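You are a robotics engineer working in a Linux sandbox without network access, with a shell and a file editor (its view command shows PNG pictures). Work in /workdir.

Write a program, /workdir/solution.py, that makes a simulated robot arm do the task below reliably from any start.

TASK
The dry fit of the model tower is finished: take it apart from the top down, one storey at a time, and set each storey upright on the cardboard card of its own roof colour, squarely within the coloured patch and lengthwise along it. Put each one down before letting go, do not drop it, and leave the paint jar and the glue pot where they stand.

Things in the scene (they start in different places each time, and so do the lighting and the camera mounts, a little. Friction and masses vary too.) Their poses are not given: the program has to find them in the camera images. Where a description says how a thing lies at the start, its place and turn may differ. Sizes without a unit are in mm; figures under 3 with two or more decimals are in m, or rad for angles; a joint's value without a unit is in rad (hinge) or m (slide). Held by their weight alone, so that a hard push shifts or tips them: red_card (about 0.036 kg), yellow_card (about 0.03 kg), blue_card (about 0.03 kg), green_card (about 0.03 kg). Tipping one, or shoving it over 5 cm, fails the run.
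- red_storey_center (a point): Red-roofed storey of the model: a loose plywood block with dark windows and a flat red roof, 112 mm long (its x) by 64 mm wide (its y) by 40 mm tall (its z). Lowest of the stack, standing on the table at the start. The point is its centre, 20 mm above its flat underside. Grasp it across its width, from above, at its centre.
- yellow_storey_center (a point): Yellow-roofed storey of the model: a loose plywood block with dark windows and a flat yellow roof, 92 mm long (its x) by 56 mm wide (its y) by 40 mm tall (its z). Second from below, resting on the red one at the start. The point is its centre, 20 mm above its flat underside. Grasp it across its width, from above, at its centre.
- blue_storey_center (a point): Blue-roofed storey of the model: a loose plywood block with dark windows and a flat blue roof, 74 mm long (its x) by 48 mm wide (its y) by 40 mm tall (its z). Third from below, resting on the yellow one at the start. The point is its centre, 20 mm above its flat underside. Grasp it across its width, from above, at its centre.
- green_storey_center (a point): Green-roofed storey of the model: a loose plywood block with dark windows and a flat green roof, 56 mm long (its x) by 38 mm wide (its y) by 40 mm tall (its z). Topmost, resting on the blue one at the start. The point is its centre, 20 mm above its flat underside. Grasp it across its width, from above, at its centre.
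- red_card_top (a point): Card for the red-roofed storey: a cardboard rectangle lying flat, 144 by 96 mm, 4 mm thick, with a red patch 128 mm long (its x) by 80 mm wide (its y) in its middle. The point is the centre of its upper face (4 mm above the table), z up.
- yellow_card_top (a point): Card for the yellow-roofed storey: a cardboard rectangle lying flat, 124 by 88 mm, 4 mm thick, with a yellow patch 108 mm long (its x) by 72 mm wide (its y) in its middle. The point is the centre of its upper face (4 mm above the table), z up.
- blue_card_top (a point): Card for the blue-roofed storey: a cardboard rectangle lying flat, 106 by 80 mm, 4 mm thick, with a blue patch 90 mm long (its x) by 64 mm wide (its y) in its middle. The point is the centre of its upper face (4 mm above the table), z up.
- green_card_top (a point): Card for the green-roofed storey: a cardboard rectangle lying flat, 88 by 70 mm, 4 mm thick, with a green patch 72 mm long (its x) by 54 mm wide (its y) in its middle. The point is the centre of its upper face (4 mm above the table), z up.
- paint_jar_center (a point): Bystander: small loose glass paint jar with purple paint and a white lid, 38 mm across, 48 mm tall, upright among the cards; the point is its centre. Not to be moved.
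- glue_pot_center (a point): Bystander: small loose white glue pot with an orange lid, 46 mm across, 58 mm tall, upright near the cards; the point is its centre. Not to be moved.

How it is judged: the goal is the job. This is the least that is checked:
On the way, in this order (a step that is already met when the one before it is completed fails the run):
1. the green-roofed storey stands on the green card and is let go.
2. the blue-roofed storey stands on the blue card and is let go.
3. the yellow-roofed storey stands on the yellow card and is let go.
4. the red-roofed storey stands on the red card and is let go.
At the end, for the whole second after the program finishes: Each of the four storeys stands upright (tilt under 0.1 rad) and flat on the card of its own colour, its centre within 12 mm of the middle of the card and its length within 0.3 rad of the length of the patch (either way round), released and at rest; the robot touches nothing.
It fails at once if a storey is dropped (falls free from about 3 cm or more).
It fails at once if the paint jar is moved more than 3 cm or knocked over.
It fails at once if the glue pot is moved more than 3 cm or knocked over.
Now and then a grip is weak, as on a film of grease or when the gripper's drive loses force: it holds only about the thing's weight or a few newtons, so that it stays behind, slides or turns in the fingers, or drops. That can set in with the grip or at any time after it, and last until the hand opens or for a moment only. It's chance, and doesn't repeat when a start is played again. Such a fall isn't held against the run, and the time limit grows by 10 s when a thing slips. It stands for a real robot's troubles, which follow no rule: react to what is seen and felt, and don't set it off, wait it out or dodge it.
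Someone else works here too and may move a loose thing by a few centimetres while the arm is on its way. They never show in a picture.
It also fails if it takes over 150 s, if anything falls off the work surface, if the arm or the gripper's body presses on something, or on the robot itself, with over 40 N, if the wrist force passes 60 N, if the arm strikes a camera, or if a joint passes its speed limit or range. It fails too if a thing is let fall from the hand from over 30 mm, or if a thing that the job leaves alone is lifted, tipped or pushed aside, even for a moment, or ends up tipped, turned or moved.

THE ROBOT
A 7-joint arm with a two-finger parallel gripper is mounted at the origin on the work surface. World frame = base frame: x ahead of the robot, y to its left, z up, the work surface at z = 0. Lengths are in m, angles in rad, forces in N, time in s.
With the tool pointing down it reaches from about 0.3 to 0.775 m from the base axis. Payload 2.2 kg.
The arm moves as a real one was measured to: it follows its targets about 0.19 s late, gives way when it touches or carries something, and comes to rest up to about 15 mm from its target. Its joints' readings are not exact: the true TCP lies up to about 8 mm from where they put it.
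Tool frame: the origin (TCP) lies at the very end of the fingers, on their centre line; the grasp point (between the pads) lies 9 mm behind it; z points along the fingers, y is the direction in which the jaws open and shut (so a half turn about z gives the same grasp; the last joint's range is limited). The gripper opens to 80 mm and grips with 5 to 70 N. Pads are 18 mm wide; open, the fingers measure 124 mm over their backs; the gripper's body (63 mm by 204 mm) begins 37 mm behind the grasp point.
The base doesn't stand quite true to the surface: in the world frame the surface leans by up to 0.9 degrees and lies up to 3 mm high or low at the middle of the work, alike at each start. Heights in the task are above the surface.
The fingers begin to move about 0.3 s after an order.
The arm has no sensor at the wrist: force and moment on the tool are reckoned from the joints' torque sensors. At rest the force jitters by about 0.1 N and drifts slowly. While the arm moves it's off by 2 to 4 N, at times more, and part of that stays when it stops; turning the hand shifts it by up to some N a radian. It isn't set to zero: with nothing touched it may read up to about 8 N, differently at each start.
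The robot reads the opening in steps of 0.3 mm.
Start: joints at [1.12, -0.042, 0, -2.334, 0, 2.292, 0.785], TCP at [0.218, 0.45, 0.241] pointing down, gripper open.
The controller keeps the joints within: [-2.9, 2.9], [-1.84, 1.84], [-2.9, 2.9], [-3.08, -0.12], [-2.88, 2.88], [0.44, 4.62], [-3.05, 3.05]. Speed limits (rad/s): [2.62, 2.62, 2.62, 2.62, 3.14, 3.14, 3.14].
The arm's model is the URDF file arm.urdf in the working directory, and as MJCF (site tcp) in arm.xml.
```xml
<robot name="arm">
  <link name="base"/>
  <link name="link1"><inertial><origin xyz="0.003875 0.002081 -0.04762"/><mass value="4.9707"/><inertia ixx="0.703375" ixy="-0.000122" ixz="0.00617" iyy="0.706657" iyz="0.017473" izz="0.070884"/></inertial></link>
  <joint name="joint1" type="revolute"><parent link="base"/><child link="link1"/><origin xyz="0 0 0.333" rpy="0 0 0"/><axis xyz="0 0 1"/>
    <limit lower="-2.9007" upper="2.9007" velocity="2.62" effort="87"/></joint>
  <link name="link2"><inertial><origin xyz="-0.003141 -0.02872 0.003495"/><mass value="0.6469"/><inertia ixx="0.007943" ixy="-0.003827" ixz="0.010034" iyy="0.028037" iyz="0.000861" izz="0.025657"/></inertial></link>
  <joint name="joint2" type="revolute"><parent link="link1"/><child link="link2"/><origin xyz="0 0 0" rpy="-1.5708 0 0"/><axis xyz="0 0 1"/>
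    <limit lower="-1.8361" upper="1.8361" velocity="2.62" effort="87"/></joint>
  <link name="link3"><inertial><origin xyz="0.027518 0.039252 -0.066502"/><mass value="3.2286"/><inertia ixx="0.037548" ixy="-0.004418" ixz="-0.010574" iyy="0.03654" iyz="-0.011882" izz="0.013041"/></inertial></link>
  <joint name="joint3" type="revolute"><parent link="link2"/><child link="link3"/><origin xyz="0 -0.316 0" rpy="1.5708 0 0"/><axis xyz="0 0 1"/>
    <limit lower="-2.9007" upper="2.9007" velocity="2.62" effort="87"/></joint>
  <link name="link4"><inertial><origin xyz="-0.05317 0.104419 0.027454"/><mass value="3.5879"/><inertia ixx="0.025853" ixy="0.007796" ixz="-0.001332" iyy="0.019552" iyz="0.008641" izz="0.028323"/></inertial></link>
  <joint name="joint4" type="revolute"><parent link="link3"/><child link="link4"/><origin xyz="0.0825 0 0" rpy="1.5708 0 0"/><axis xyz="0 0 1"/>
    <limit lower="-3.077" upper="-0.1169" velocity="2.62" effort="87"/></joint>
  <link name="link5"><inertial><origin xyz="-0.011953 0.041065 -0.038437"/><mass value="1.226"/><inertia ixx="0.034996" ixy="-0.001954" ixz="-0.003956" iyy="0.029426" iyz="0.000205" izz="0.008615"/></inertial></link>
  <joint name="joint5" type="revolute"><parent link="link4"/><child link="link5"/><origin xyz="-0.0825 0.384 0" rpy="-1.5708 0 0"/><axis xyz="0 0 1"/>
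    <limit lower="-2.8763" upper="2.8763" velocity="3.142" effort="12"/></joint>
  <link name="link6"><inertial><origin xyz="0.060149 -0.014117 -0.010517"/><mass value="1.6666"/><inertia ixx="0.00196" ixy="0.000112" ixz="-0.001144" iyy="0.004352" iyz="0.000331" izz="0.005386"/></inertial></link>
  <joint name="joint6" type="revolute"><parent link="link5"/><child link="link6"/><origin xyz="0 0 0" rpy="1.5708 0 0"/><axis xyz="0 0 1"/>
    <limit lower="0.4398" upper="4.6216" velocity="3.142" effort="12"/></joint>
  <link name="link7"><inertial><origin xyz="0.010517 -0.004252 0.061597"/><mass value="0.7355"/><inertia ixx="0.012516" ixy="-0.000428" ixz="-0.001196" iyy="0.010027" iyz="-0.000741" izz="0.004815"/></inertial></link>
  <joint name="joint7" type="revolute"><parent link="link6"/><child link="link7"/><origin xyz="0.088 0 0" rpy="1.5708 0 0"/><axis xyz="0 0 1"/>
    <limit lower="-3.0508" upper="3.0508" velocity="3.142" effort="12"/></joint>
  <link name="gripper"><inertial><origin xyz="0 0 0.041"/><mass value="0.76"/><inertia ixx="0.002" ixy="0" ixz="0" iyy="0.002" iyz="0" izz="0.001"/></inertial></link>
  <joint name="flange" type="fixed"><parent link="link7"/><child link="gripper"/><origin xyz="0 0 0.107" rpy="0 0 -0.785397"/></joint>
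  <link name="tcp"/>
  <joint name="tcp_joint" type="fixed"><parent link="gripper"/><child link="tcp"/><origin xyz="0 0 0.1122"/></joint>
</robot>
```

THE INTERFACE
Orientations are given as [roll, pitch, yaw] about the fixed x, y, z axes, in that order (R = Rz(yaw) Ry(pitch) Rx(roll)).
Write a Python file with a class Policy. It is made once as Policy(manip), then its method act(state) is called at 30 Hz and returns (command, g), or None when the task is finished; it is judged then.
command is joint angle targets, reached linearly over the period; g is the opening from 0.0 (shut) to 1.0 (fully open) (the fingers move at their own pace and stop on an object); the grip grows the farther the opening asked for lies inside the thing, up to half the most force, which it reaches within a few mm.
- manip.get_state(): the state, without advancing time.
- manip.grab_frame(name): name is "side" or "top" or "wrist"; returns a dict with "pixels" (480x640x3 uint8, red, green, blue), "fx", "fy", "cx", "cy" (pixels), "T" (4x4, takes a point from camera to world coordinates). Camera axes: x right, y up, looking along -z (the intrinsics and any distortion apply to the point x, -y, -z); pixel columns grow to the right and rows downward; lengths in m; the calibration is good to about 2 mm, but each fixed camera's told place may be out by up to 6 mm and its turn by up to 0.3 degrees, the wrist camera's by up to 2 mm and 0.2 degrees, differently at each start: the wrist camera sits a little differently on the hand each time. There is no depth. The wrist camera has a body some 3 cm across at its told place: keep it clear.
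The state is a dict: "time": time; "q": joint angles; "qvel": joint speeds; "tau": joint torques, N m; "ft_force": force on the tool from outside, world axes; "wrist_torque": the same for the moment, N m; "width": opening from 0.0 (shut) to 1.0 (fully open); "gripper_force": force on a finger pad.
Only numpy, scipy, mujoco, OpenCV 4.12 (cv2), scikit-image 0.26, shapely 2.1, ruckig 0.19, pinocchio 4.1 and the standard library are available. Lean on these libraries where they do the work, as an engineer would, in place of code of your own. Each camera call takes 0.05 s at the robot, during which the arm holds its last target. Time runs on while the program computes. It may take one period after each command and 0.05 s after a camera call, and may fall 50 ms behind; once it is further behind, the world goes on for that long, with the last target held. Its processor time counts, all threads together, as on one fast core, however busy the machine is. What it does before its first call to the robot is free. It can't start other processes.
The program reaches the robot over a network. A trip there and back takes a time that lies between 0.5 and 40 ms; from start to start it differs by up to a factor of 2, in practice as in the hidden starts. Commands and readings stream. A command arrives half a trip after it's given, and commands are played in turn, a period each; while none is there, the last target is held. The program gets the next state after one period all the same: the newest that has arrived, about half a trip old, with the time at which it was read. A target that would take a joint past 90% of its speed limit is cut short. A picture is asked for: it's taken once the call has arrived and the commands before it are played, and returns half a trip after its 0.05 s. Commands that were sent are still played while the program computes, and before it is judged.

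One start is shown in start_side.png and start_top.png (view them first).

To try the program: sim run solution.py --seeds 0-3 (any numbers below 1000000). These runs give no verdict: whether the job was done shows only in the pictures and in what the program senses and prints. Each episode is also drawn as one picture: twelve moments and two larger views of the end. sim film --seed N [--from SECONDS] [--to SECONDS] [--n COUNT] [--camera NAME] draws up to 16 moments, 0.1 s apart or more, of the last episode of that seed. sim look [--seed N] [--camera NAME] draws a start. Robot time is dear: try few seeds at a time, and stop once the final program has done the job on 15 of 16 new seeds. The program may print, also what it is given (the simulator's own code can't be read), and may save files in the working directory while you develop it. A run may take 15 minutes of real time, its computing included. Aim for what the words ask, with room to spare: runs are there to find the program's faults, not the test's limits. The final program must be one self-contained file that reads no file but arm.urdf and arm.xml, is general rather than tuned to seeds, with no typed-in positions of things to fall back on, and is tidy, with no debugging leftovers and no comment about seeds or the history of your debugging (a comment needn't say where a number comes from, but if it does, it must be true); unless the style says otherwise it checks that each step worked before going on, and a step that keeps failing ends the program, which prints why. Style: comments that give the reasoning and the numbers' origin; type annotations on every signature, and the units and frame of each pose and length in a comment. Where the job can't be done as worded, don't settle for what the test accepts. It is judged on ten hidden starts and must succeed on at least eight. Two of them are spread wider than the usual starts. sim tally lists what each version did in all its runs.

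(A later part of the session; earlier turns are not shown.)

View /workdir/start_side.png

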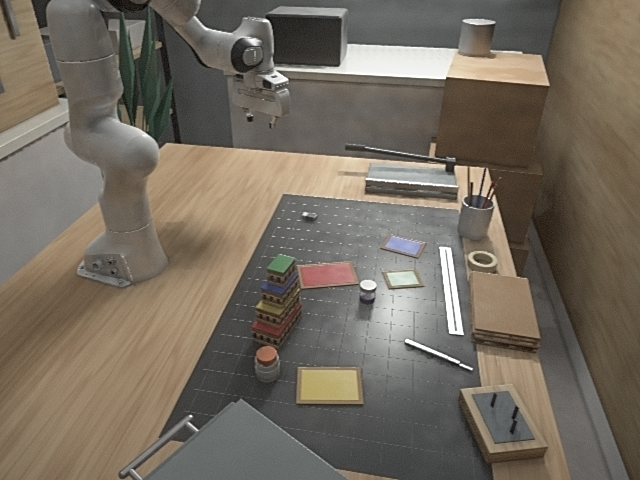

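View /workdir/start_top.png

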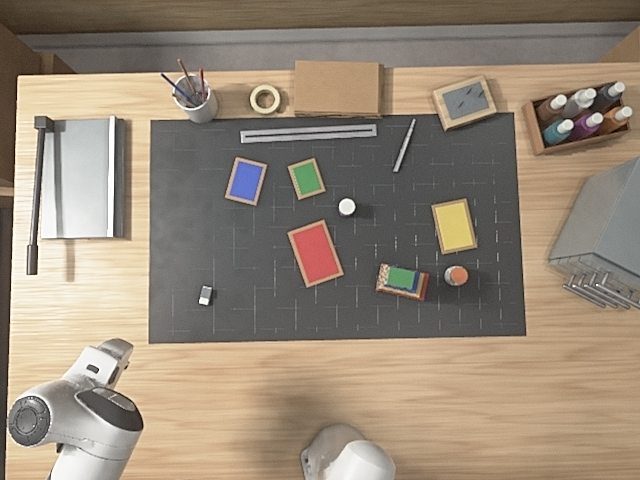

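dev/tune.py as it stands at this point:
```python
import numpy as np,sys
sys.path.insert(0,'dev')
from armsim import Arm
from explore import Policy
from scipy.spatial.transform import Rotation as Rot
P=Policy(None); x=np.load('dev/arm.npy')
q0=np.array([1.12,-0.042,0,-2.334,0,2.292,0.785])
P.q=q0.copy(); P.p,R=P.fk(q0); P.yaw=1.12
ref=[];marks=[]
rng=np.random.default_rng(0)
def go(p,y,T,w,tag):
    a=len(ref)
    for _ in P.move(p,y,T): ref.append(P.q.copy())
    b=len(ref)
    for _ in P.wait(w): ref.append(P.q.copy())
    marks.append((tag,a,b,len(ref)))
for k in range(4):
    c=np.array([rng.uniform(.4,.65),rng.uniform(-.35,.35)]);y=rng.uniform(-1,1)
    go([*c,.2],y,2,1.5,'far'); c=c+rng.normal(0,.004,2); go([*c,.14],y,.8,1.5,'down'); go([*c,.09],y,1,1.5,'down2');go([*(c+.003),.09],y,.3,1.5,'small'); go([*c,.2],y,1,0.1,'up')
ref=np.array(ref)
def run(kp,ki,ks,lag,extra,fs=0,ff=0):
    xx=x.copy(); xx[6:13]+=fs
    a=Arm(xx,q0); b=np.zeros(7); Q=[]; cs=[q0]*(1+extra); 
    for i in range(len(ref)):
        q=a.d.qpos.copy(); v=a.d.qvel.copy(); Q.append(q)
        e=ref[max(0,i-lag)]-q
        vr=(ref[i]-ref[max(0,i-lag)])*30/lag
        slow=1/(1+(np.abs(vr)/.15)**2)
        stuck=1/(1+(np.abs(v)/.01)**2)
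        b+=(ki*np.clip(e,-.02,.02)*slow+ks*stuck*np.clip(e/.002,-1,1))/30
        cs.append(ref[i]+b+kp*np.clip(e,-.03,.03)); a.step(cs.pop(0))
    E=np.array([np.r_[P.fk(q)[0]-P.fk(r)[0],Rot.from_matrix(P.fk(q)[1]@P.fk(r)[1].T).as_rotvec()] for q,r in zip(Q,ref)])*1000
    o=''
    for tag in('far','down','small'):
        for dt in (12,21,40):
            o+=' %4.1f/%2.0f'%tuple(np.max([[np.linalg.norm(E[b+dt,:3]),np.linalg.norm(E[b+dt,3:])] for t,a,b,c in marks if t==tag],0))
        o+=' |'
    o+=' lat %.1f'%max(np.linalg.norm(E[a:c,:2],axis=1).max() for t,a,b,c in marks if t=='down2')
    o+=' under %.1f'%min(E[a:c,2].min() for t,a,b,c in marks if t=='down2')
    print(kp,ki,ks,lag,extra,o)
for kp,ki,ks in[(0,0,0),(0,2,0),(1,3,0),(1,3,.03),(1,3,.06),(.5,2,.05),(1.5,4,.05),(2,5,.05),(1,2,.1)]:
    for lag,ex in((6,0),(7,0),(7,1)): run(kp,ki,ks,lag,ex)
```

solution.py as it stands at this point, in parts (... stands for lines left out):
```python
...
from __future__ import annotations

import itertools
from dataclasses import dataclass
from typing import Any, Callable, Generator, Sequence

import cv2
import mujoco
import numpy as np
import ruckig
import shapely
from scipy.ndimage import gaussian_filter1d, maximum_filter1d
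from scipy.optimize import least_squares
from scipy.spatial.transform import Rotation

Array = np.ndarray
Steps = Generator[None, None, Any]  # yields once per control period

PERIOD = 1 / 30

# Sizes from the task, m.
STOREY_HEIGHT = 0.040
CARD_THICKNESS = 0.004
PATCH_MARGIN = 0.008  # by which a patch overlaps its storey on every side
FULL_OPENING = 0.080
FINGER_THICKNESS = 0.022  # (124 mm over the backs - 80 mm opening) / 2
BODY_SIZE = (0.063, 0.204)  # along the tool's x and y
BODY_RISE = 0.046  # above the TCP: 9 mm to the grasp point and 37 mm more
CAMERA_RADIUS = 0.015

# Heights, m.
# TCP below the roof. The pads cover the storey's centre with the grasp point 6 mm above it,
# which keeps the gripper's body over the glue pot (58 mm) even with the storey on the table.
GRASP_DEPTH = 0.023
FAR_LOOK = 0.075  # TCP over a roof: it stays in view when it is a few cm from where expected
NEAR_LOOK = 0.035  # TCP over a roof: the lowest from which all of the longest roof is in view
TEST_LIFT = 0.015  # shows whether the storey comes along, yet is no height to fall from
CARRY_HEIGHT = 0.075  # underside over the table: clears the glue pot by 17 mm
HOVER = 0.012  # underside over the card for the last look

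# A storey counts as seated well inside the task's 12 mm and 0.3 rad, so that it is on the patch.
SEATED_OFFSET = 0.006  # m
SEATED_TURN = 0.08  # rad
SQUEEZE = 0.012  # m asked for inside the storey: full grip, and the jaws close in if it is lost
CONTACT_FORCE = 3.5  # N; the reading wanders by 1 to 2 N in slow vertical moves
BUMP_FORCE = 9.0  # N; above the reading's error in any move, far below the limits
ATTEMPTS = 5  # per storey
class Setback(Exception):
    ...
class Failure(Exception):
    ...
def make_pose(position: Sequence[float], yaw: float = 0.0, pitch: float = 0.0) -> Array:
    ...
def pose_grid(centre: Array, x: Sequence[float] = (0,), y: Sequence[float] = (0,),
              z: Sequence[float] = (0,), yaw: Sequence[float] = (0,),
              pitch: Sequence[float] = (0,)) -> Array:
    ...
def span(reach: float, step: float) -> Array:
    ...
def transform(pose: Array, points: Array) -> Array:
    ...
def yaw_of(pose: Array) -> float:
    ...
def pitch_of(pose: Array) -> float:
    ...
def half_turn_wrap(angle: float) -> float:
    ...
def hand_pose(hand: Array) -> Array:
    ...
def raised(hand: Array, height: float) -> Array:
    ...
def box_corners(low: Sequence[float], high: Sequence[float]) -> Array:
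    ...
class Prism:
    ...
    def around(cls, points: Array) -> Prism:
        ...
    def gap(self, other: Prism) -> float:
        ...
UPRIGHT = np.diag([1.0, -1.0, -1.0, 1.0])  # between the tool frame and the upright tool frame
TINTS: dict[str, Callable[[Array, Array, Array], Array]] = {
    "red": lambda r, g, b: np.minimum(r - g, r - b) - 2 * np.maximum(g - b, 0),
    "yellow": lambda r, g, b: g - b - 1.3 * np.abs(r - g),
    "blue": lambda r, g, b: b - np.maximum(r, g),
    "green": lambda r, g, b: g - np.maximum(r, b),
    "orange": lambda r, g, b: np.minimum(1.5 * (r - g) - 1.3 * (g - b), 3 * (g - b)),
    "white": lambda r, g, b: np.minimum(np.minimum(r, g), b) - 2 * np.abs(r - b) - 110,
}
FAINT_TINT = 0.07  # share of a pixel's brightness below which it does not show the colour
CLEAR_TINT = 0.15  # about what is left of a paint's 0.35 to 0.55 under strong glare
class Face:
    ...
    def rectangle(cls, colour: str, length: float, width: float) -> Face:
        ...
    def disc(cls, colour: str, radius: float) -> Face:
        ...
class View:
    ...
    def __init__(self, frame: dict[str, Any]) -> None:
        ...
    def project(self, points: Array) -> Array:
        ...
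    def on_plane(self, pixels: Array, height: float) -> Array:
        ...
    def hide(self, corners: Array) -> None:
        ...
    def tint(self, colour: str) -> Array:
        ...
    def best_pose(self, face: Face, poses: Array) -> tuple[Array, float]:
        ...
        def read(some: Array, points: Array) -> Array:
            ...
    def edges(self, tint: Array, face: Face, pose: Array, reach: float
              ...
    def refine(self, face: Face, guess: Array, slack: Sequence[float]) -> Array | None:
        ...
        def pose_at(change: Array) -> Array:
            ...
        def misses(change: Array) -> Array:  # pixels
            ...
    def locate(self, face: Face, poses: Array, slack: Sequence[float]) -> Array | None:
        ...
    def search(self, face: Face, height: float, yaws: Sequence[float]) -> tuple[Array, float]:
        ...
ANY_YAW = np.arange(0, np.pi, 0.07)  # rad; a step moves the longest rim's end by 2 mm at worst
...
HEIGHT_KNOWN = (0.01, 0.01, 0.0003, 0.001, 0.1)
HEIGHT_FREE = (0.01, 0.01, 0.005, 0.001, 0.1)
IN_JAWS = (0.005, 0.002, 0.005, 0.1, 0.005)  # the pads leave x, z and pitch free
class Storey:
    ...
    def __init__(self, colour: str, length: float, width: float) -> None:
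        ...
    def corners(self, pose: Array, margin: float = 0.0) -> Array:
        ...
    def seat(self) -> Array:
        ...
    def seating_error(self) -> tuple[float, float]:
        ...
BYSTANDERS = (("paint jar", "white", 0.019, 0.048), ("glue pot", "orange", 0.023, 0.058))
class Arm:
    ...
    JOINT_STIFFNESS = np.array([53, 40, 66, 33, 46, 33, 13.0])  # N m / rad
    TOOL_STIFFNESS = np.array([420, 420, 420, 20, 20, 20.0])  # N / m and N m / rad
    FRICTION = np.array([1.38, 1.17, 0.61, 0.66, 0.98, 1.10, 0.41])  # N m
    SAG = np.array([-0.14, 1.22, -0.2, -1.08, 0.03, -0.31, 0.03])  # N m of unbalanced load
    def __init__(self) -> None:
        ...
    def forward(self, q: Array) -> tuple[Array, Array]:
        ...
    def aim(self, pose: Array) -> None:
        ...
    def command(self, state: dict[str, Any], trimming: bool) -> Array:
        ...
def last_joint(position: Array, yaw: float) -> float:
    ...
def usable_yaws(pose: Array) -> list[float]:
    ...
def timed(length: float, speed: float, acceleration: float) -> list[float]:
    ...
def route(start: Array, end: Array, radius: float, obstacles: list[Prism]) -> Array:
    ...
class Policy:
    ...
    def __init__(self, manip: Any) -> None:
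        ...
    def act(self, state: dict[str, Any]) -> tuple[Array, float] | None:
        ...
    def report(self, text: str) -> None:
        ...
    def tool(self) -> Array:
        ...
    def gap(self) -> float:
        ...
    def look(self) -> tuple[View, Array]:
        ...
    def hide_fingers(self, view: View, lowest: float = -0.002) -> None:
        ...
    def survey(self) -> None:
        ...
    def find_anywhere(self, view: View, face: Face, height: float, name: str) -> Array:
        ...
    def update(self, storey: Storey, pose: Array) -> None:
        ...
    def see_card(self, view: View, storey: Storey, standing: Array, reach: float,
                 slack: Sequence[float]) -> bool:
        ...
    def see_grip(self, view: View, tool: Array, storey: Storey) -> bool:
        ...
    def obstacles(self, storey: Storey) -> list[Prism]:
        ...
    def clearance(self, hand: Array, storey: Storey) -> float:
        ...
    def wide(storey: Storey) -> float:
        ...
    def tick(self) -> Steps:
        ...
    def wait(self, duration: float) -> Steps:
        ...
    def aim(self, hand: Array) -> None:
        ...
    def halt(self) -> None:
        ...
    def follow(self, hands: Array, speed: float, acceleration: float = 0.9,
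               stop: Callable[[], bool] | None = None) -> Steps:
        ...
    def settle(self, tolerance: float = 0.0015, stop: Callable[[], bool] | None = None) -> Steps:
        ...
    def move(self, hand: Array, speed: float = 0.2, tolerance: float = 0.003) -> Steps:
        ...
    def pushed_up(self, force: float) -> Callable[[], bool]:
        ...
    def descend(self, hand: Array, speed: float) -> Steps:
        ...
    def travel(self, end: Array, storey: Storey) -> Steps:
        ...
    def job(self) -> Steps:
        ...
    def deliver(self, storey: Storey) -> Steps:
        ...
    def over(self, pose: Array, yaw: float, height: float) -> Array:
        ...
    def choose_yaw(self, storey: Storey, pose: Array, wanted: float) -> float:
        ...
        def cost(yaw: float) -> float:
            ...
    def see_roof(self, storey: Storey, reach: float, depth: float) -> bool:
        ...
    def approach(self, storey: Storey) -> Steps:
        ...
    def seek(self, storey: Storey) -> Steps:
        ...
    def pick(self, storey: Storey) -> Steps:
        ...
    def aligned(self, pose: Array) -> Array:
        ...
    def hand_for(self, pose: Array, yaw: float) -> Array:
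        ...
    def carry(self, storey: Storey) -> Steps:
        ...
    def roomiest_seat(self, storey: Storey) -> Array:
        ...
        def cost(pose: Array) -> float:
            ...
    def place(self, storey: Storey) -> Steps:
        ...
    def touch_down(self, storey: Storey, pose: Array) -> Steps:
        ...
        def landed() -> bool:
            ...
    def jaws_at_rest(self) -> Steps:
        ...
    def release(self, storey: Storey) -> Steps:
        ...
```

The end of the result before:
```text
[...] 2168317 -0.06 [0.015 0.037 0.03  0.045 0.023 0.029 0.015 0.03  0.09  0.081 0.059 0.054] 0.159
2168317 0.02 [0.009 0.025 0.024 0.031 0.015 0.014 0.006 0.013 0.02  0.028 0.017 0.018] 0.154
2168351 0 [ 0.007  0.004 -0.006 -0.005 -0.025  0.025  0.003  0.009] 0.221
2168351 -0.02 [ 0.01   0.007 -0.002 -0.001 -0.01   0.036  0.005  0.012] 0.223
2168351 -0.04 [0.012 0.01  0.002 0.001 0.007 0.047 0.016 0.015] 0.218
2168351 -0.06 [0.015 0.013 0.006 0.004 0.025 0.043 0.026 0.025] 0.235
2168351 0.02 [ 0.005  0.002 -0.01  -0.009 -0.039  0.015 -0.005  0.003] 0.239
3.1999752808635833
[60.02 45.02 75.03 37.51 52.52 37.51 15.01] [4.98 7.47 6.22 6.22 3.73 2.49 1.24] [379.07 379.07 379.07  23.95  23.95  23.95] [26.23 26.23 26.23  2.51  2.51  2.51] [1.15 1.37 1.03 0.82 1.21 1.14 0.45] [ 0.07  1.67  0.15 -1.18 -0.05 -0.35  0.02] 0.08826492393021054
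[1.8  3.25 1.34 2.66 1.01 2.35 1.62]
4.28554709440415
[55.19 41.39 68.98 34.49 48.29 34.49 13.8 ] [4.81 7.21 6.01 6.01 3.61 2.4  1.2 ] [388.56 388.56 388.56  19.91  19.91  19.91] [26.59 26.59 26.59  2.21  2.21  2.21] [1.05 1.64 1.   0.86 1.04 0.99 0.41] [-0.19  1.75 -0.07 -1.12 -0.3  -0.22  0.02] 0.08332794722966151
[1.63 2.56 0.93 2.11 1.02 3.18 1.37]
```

```bash
cd /workdir; cat > dev/stats.py <<'EOF'
import sys,pickle,glob,numpy as np,cv2
sys.path.insert(0,'.')
from solution import *
log,fr=pickle.load(open('dev/explore.pkl','rb'))
np.set_printoptions(precision=0,suppress=True,linewidth=200)
class M:
    def grab_frame(s,n): return s.f
m=M();rows=[];ims=[]
for fn in sorted(glob.glob('dev/tops/*.png')):
    m.f=dict(fr[0]);m.f['pixels']=cv2.imread(fn)[...,::-1].copy()
    P=Policy(m);P.state=fr[0]['state']; P.mount=np.linalg.inv(P.tool())@fr[2]['T'];P.survey()
    v=View(m.f);g=P.storeys[0]
    def area(p):
        n,l,st,c=cv2.connectedComponentsWithStats((v.tint('green')>.12).astype(np.uint8));u=v.project(p[:3,3]).astype(int);return st[l[u[1],u[0]],4]
    ratio=area(g.pose)/area(g.card)
    sc=[]
    for d in (1,-1):
        v=View(m.f);t=0;v.hide(g.corners(g.pose))
        for k,s in enumerate(P.storeys[1:],1):
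            p=g.pose@make_pose([d*k*.008,0,-.04*k]);r=transform(p,np.vstack([s.roof.rim*a for a in(.95,.85,.75)]));u=np.rint(v.project(r)).astype(int);x=v.tint(s.colour)[u[:,1],u[:,0]]
            t+=(x>.15).sum()-(x<.05).sum();v.hide(s.corners(p))
        sc.append(t)
    d=1 if sc[0]>sc[1] else -1
    for k,s in enumerate(P.storeys[1:],1): s.pose=g.pose@make_pose([d*k*.008,0,-.04*k])
    red=P.storeys[3].pose.copy()
    cl=[];pots=P.bystanders
    for s in P.storeys[:2]:
        P.bystanders=[]
        y=P.choose_yaw(s,s.seat(),0); h=P.over(s.seat(),y,-GRASP_DEPTH)
        body=Prism.around(transform(hand_pose(h),box_corners([-.0315,-.102,.046],[.0315,.102,.15])))
        k=P.storeys.index(s)
        def sd(a,b):
            if a.distance(b)>0: return a.distance(b)
            for e in np.arange(0,.05,.001):
                if not a.buffer(-e).intersects(b): return -e
            return -.05
        cl.append(min(sd(body.outline,Prism.around(o.corners(o.pose)).outline) for o in P.storeys[k+1:3]))
    xy=[s.card[:2,3] for s in P.storeys]+[red[:2,3]]
    rows.append([int(fn[-7:-4]),ratio*100,len(pots),*(np.array(cl)*1000),min(np.linalg.norm(x-red[:2,3]) for x in xy[:4])*1000,*(1000*np.r_[np.linalg.norm(xy,axis=1).min(),np.linalg.norm(xy,axis=1).max(),np.min(xy,0)[1],np.max(xy,0)[1]])])
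    if min(cl)<.004 or ratio>.9 or len(pots)<2: print(np.array(rows[-1])); ims.append(m.f['pixels'][70:370,110:590,::-1])
rows=np.array(rows);print(rows.min(0),rows.max(0))
while len(ims)%4: ims.append(ims[0]*0)
cv2.imwrite('m.png',np.vstack([np.hstack(ims[i:i+4]) for i in range(0,len(ims),4)]))
EOF
python dev/stats.py
```

View /workdir/m.png

```text
[ 103.   92.    2.   83.  309.  186.  536.  695. -271.  369.]
[ 106.   90.    2.   99.   72.  172.  474.  735. -357.  316.]
[ 115.   89.    2.   -2.  173.  157.  467.  718. -255.  347.]
[ 118.   90.    2.  404.   44.  179.  498.  695. -367.  330.]
[ 128.   91.    2.   48.   13.  171.  480.  672. -270.  374.]
[ 136.   84.    2.   -8.  263.  136.  466.  627. -256.  329.]
[ 137.   90.    2.   95.  447.  204.  481.  711. -433.  382.]
[ 138.   92.    2.  112.   46.  167.  474.  700. -277.  212.]
[ 139.   92.    2.  513.  260.  200.  438.  663. -326.  332.]
[ 145.   89.    2.   -7.   93.  116.  496.  668. -225.  367.]
[ 156.   91.    2.  115.  273.  217.  460.  690. -402.  209.]
[ 157.   91.    2.  383.  644.  198.  462.  697. -407.  392.]
[ 164.   90.    2.  270.   -3.  140.  488.  676. -406.  259.]
[ 179.   90.    2.  255.   37.  167.  452.  664. -332.  389.]
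[ 182.   90.    2.  416.   87.  193.  444.  710. -414.  386.]
[ 190.   91.    2.  336.   13.  148.  475.  660. -239.  310.]
[ 192.   86.    2.  182.    3.  155.  543.  658. -351.  343.]
[ 199.   90.    2.  129.  232.  216.  452.  666. -332.  267.]
[ 200.   93.    2.  210.  119.  163.  494.  672. -320.  392.]
[ 206.   86.    2.  -20.   -4.  135.  533.  620. -297.  368.]
   0.1 s  the glue pot was not seen; loads are carried high enough to clear it
[ 207.   81.    1.   20.  168.  127.  526.  728. -331.  387.]
[ 221.   91.    2.  361.  458.  146.  434.  586. -292.  315.]
[ 224.   91.    2.  479.  199.  174.  470.  685. -384.  230.]
[ 232.   93.    2.  142.  142.  261.  435.  636. -323.  215.]
[ 236.   81.    2.  -18.  180.  145.  544.  717. -332.  282.]
[ 240.   91.    2.  224.  245.  253.  439.  643. -297.  253.]
[ 243.   92.    2.  145.  401.  153.  586.  698. -393.  294.]
[ 248.   85.    2.  -14.   61.  146.  465.  693. -302.  240.]
[ 255.   94.    2.  245.  229.  268.  449.  733. -270.  357.]
[ 259.   93.    2.  152.  352.  194.  420.  656. -379.  299.]
[ 100.   68.    1.  -20.   -4.  116.  407.  582. -459.  176.] [ 259.   94.    2.  675.  670.  387.  586.  747. -201.  443.]
```

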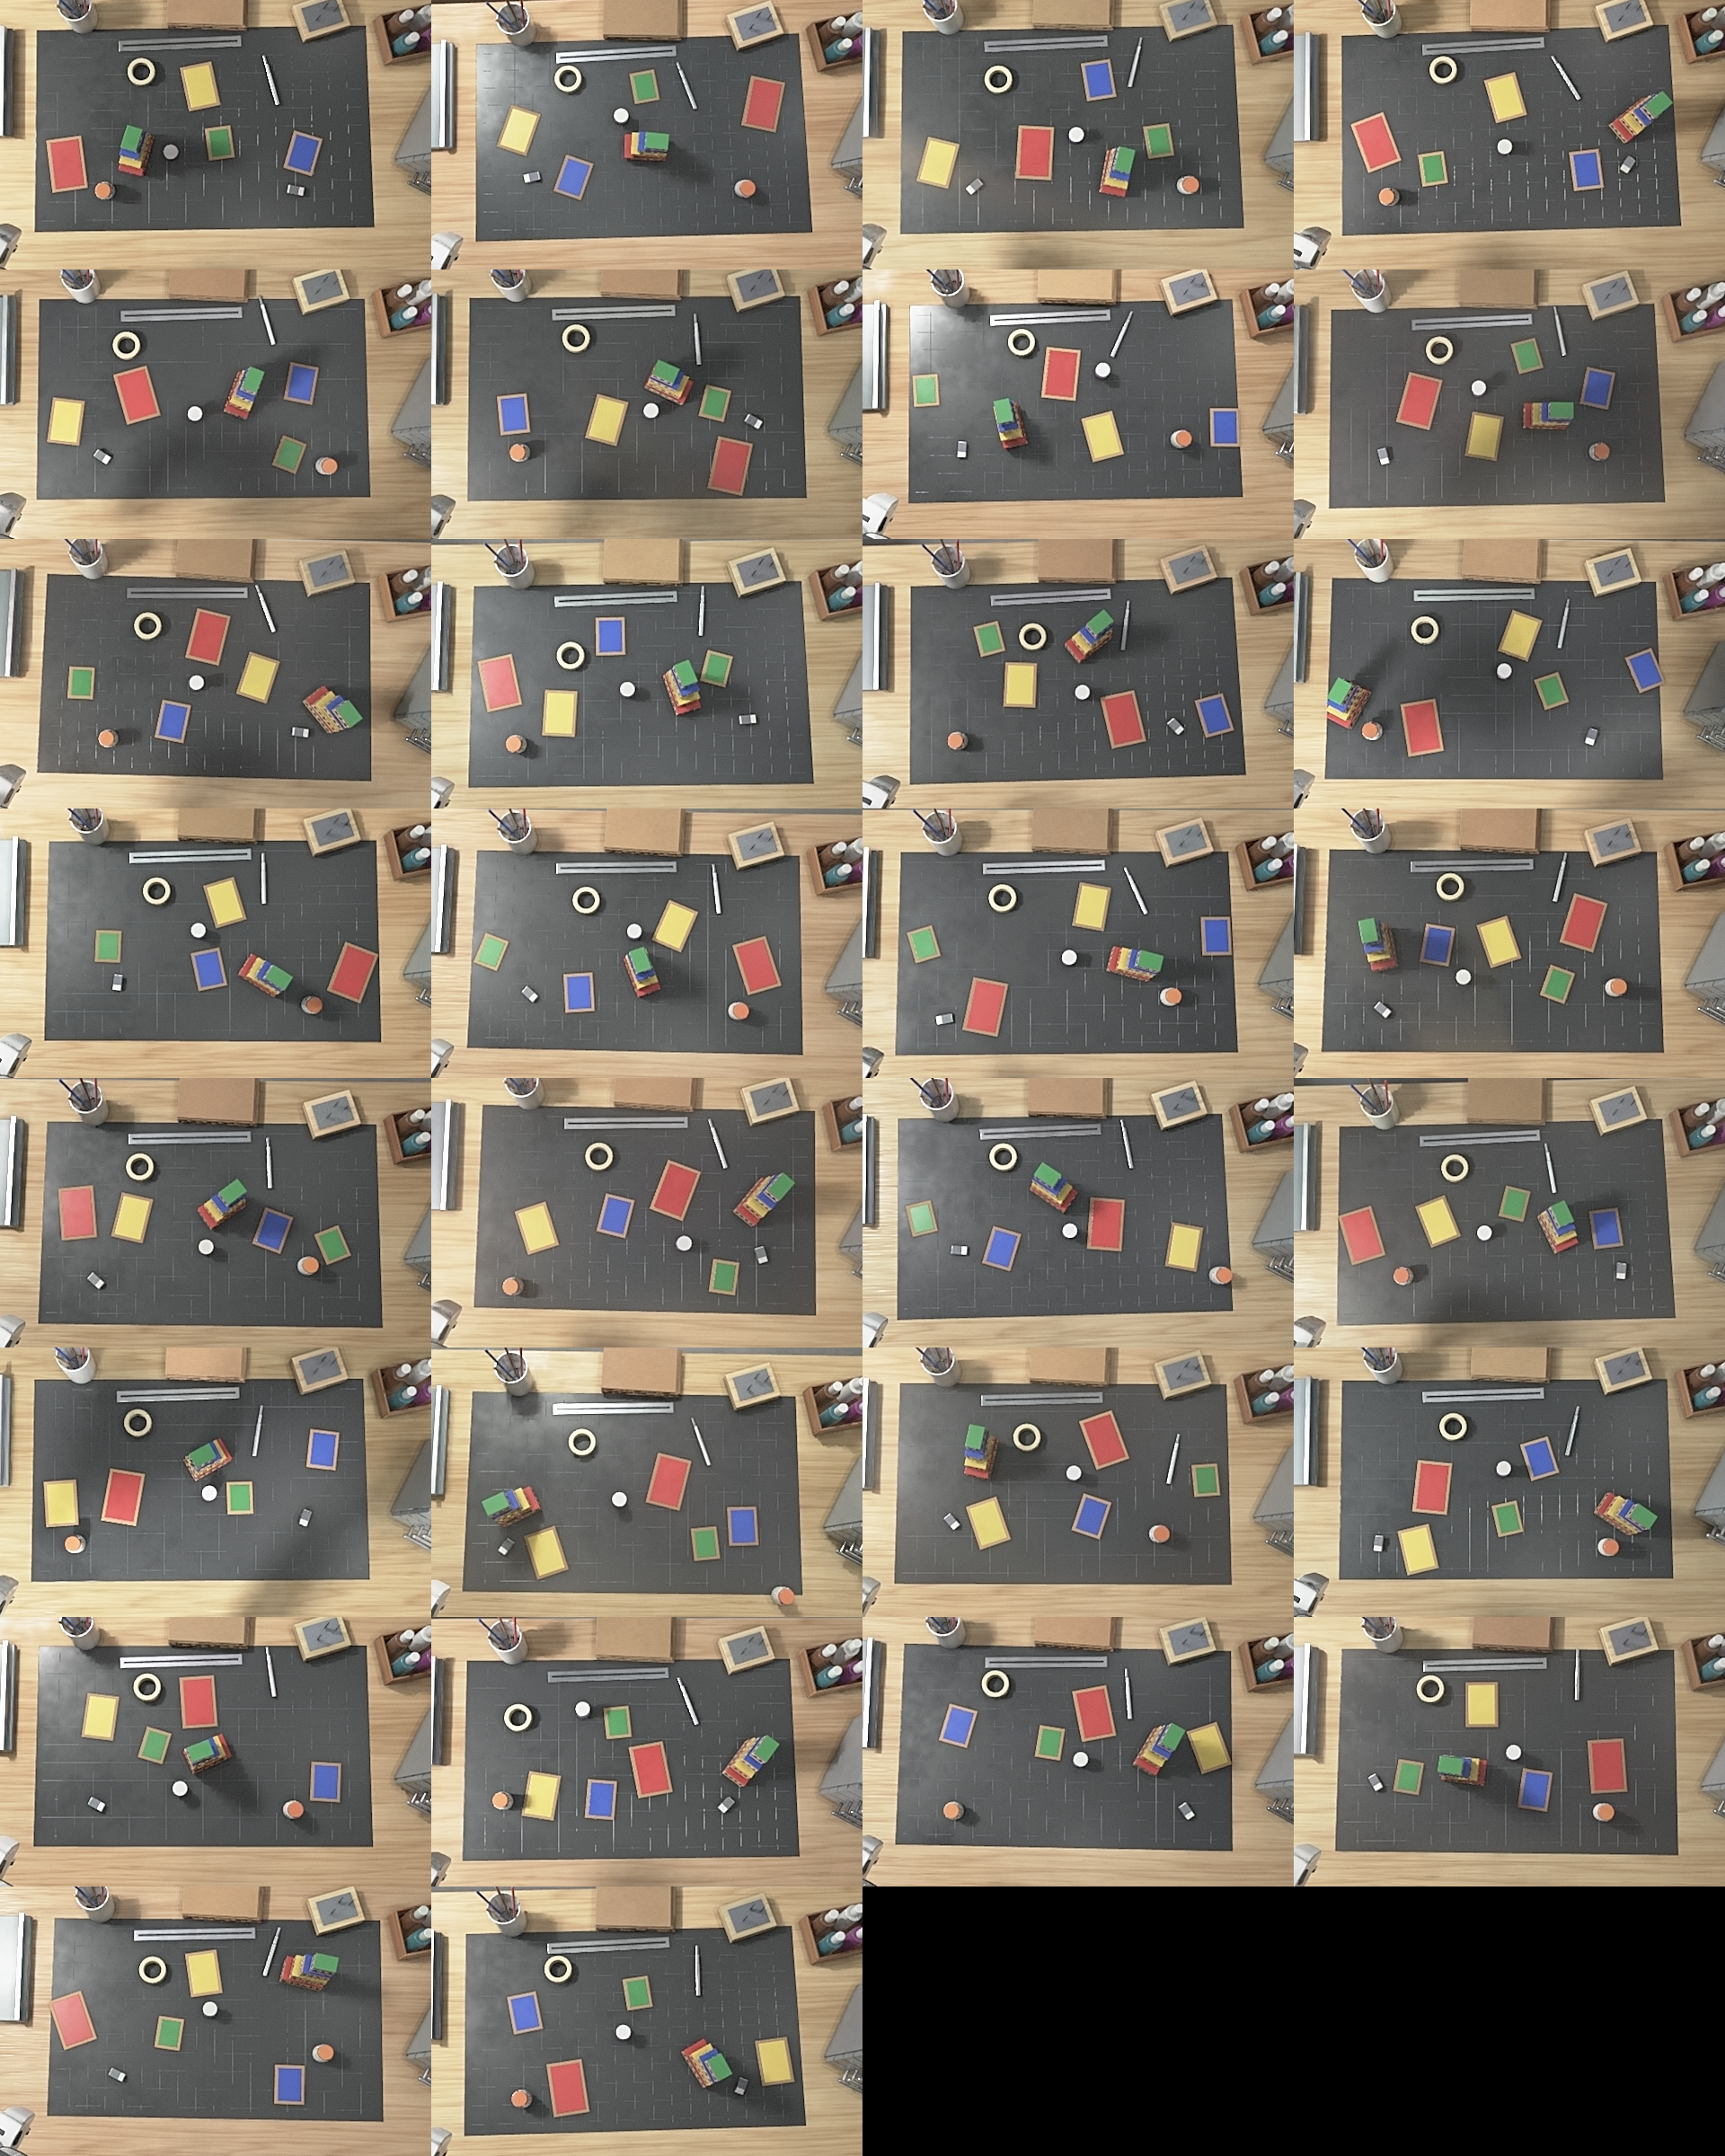

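```bash
cd /workdir; python - <<'EOF'
s=open('dev/tune.py').read()
i=s.index('def run(')
s=s[:i].replace("go([*c,.09],y,1,1.5,'down2')","go([*c,.09],y,1,1.5,'down2');go([*c,.078],y,1,1,'slow')")+'''
import mujoco
Kq=np.array([57,43,72,36,50,36,14.]);Kx=np.array([385]*3+[22]*3);F=np.array([1.1,1.5,1,.85,1.1,1.05,.43]);B=np.array([0,1.7,0,-1.15,0,-.28,0])
Dq=np.array([4.9,7.3,6.1,6.1,3.7,2.4,1.2]);Dx=np.array([26]*3+[2.3]*3)
def jac(q):
    P.fk(q);J=np.zeros((6,7));mujoco.mj_jacSite(P.m,P.d,J[:3],J[3:],0);return J
def run(name,k,kd,ki,dec,extra):
    xx=np.load(f'dev/arm{name}.npy')
    a=Arm(xx,q0); b=np.zeros(7); Q=[]; cs=[q0]*(1+extra); lag=8 if kd==0 else 6
    for i in range(len(ref)):
        q=a.d.qpos.copy(); v=a.d.qvel.copy(); Q.append(q)
        J=jac(q);K=np.diag(Kq)+J.T@(Kx[:,None]*J);D=np.diag(Dq)+J.T@(Dx[:,None]*J)
        vr=(ref[i]-ref[max(0,i-1)])*30
        e=ref[i]-q-v*.1+.1*vr*(kd>0)
        still=np.abs(ref[i]-ref[max(0,i-lag)]).max()<1e-5
        if still: b+=ki*F*np.clip(e/.003,-1,1)/30*(np.abs(v)<.01)
        else: b*=dec
        cs.append(ref[i]+np.linalg.solve(K,k*F*np.clip(e/.0015,-1,1)+b-B+kd*D@vr)); a.step(cs.pop(0))
    E=np.array([np.r_[P.fk(q)[0]-P.fk(r)[0],Rot.from_matrix(P.fk(q)[1]@P.fk(r)[1].T).as_rotvec()] for q,r in zip(Q,ref)])*1000
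    o=''
    for tag in('far','down','small'):
        for dt in (8,15,30):
            o+=' %4.1f/%2.0f'%tuple(np.max([[np.linalg.norm(E[b+dt,:3]),np.linalg.norm(E[b+dt,3:])] for t,a,b,c in marks if t==tag],0))
        o+=' |'
    for g in('down2','slow'):o+=' lat %.1f'%max(np.linalg.norm(E[a:c,:2],axis=1).max() for t,a,b,c in marks if t==g)
    o+=' under %.1f'%min(E[a:c,2].min() for t,a,b,c in marks if t=='down2')
    print(k,kd,ki,dec,extra,o)
for k,kd,ki,dec in[(.8,0,.9,.97),(.9,0,.9,.9),(.8,.6,.9,.9),(.9,.6,.9,.9),(.9,.9,.9,.9),(.9,.6,1.5,.9)]:
    for n,ex in(('2168317',0),('2168351',0),('2168351',1),('',0)): run(n,k,kd,ki,dec,ex)
'''
open('dev/tune3.py','w').write(s)
EOF
python dev/tune3.py
```

```text
0.8 0 0.9 0.97 0   1.3/ 6  1.1/ 4  0.9/ 2 |  1.9/ 8  1.1/ 6  0.9/ 2 |  3.9/ 7  2.1/ 6  1.2/ 2 | lat 1.8 lat 0.9 under -0.3
0.8 0 0.9 0.97 0   1.6/ 8  1.4/ 5  0.8/ 2 |  1.9/ 7  1.7/ 5  0.7/ 2 |  5.1/ 7  3.3/ 6  2.2/ 3 | lat 1.9 lat 0.6 under -0.2
0.8 0 0.9 0.97 1   1.6/ 8  1.2/ 5  0.7/ 2 |  2.6/ 8  1.9/ 6  0.7/ 2 |  5.6/ 6  3.2/ 6  2.2/ 2 | lat 2.4 lat 0.7 under -0.4
0.8 0 0.9 0.97 0   2.6/ 8  2.2/ 6  0.7/ 3 |  1.7/ 9  1.8/ 6  0.6/ 4 |  3.4/10  2.9/ 8  1.2/ 5 | lat 1.6 lat 0.7 under -0.2
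0.9 0 0.9 0.9 0   1.8/ 6  0.9/ 3  0.8/ 2 |  1.9/ 8  0.9/ 3  0.8/ 2 |  1.4/ 3  0.8/ 3  0.7/ 1 | lat 1.8 lat 1.1 under -0.4
0.9 0 0.9 0.9 0   1.3/ 6  0.9/ 4  0.7/ 2 |  2.0/ 7  1.1/ 3  0.7/ 2 |  2.8/ 3  1.3/ 3  1.0/ 1 | lat 1.8 lat 0.9 under -0.4
0.9 0 0.9 0.9 1   1.6/ 9  1.0/ 4  0.8/ 2 |  2.6/ 7  1.2/ 3  0.8/ 2 |  3.4/ 3  1.2/ 3  0.9/ 1 | lat 1.7 lat 0.9 under -0.9
0.9 0 0.9 0.9 0   2.6/ 8  1.9/ 5  0.9/ 2 |  1.8/ 6  1.5/ 3  1.0/ 1 |  2.6/ 6  1.9/ 5  1.0/ 2 | lat 1.3 lat 0.8 under -0.0
0.8 0.6 0.9 0.9 0   1.9/ 6  0.9/ 4  0.8/ 3 |  2.0/ 8  1.0/ 4  0.8/ 1 |  1.4/ 5  1.0/ 3  1.1/ 0 | lat 1.8 lat 1.2 under -1.0
0.8 0.6 0.9 0.9 0   2.0/ 7  1.1/ 4  0.8/ 2 |  2.6/ 8  1.6/ 4  0.6/ 1 |  2.6/ 5  1.9/ 4  1.0/ 1 | lat 1.9 lat 1.2 under -0.9
0.8 0.6 0.9 0.9 1   2.3/ 8  1.2/ 4  0.7/ 2 |  3.2/ 8  1.7/ 3  0.7/ 2 |  2.9/ 5  1.9/ 4  1.0/ 1 | lat 2.0 lat 1.2 under -1.3
0.8 0.6 0.9 0.9 0   1.7/ 7  1.4/ 5  0.9/ 3 |  2.1/ 7  1.7/ 4  1.1/ 1 |  3.1/ 7  2.1/ 6  1.1/ 2 | lat 1.4 lat 1.1 under -0.5
0.9 0.6 0.9 0.9 0   1.6/ 4  0.8/ 3  0.7/ 2 |  1.7/ 7  0.8/ 2  0.7/ 1 |  0.9/ 4  0.7/ 2  0.7/ 1 | lat 1.6 lat 0.9 under -1.2
0.9 0.6 0.9 0.9 0   1.7/ 5  0.9/ 3  0.7/ 2 |  2.3/ 6  1.0/ 3  0.6/ 1 |  1.6/ 4  1.2/ 2  0.8/ 1 | lat 1.7 lat 0.9 under -1.1
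0.9 0.6 0.9 0.9 1   2.2/ 7  1.0/ 2  0.8/ 2 |  3.0/ 7  1.2/ 2  0.7/ 2 |  2.0/ 4  1.2/ 3  0.8/ 1 | lat 1.7 lat 0.9 under -1.6
0.9 0.6 0.9 0.9 0   1.4/ 6  1.3/ 4  0.8/ 2 |  1.8/ 6  1.6/ 2  0.8/ 1 |  3.0/ 7  1.8/ 5  1.0/ 2 | lat 1.1 lat 0.9 under -0.7
0.9 0.9 0.9 0.9 0   1.1/ 4  0.8/ 2  0.8/ 2 |  1.5/ 6  0.8/ 2  0.7/ 1 |  1.1/ 4  0.7/ 2  0.5/ 1 | lat 1.7 lat 0.9 under -1.8
0.9 0.9 0.9 0.9 0   1.9/ 5  1.1/ 3  0.8/ 2 |  2.5/ 7  1.1/ 3  0.7/ 2 |  1.4/ 4  1.2/ 2  0.8/ 1 | lat 1.8 lat 0.9 under -1.7
0.9 0.9 0.9 0.9 1   2.4/ 4  1.4/ 2  0.7/ 2 |  3.5/ 7  1.1/ 2  0.9/ 2 |  1.6/ 4  1.1/ 3  0.8/ 1 | lat 1.6 lat 1.0 under -2.3
0.9 0.9 0.9 0.9 0   1.5/ 6  1.2/ 4  1.2/ 3 |  1.7/ 4  1.7/ 2  1.0/ 1 |  3.2/ 8  1.7/ 5  0.9/ 2 | lat 1.2 lat 0.9 under -1.3
0.9 0.6 1.5 0.9 0   1.6/ 4  0.8/ 3  0.7/ 2 |  1.8/ 7  0.7/ 2  0.6/ 1 |  1.0/ 4  0.8/ 2  0.8/ 1 | lat 1.6 lat 0.9 under -1.2
0.9 0.6 1.5 0.9 0   1.7/ 5  0.8/ 3  0.7/ 2 |  2.3/ 6  0.8/ 2  0.5/ 1 |  2.1/ 4  1.4/ 3  0.7/ 1 | lat 1.7 lat 0.8 under -1.2
0.9 0.6 1.5 0.9 1   2.2/ 7  0.9/ 2  0.7/ 2 |  3.0/ 7  1.0/ 1  0.6/ 1 |  2.2/ 4  1.3/ 3  0.7/ 1 | lat 1.7 lat 0.8 under -1.6
0.9 0.6 1.5 0.9 0   1.4/ 6  1.2/ 4  0.8/ 2 |  1.7/ 6  1.4/ 2  0.7/ 0 |  2.8/ 7  1.9/ 5  0.9/ 2 | lat 1.0 lat 0.7 under -0.8
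```

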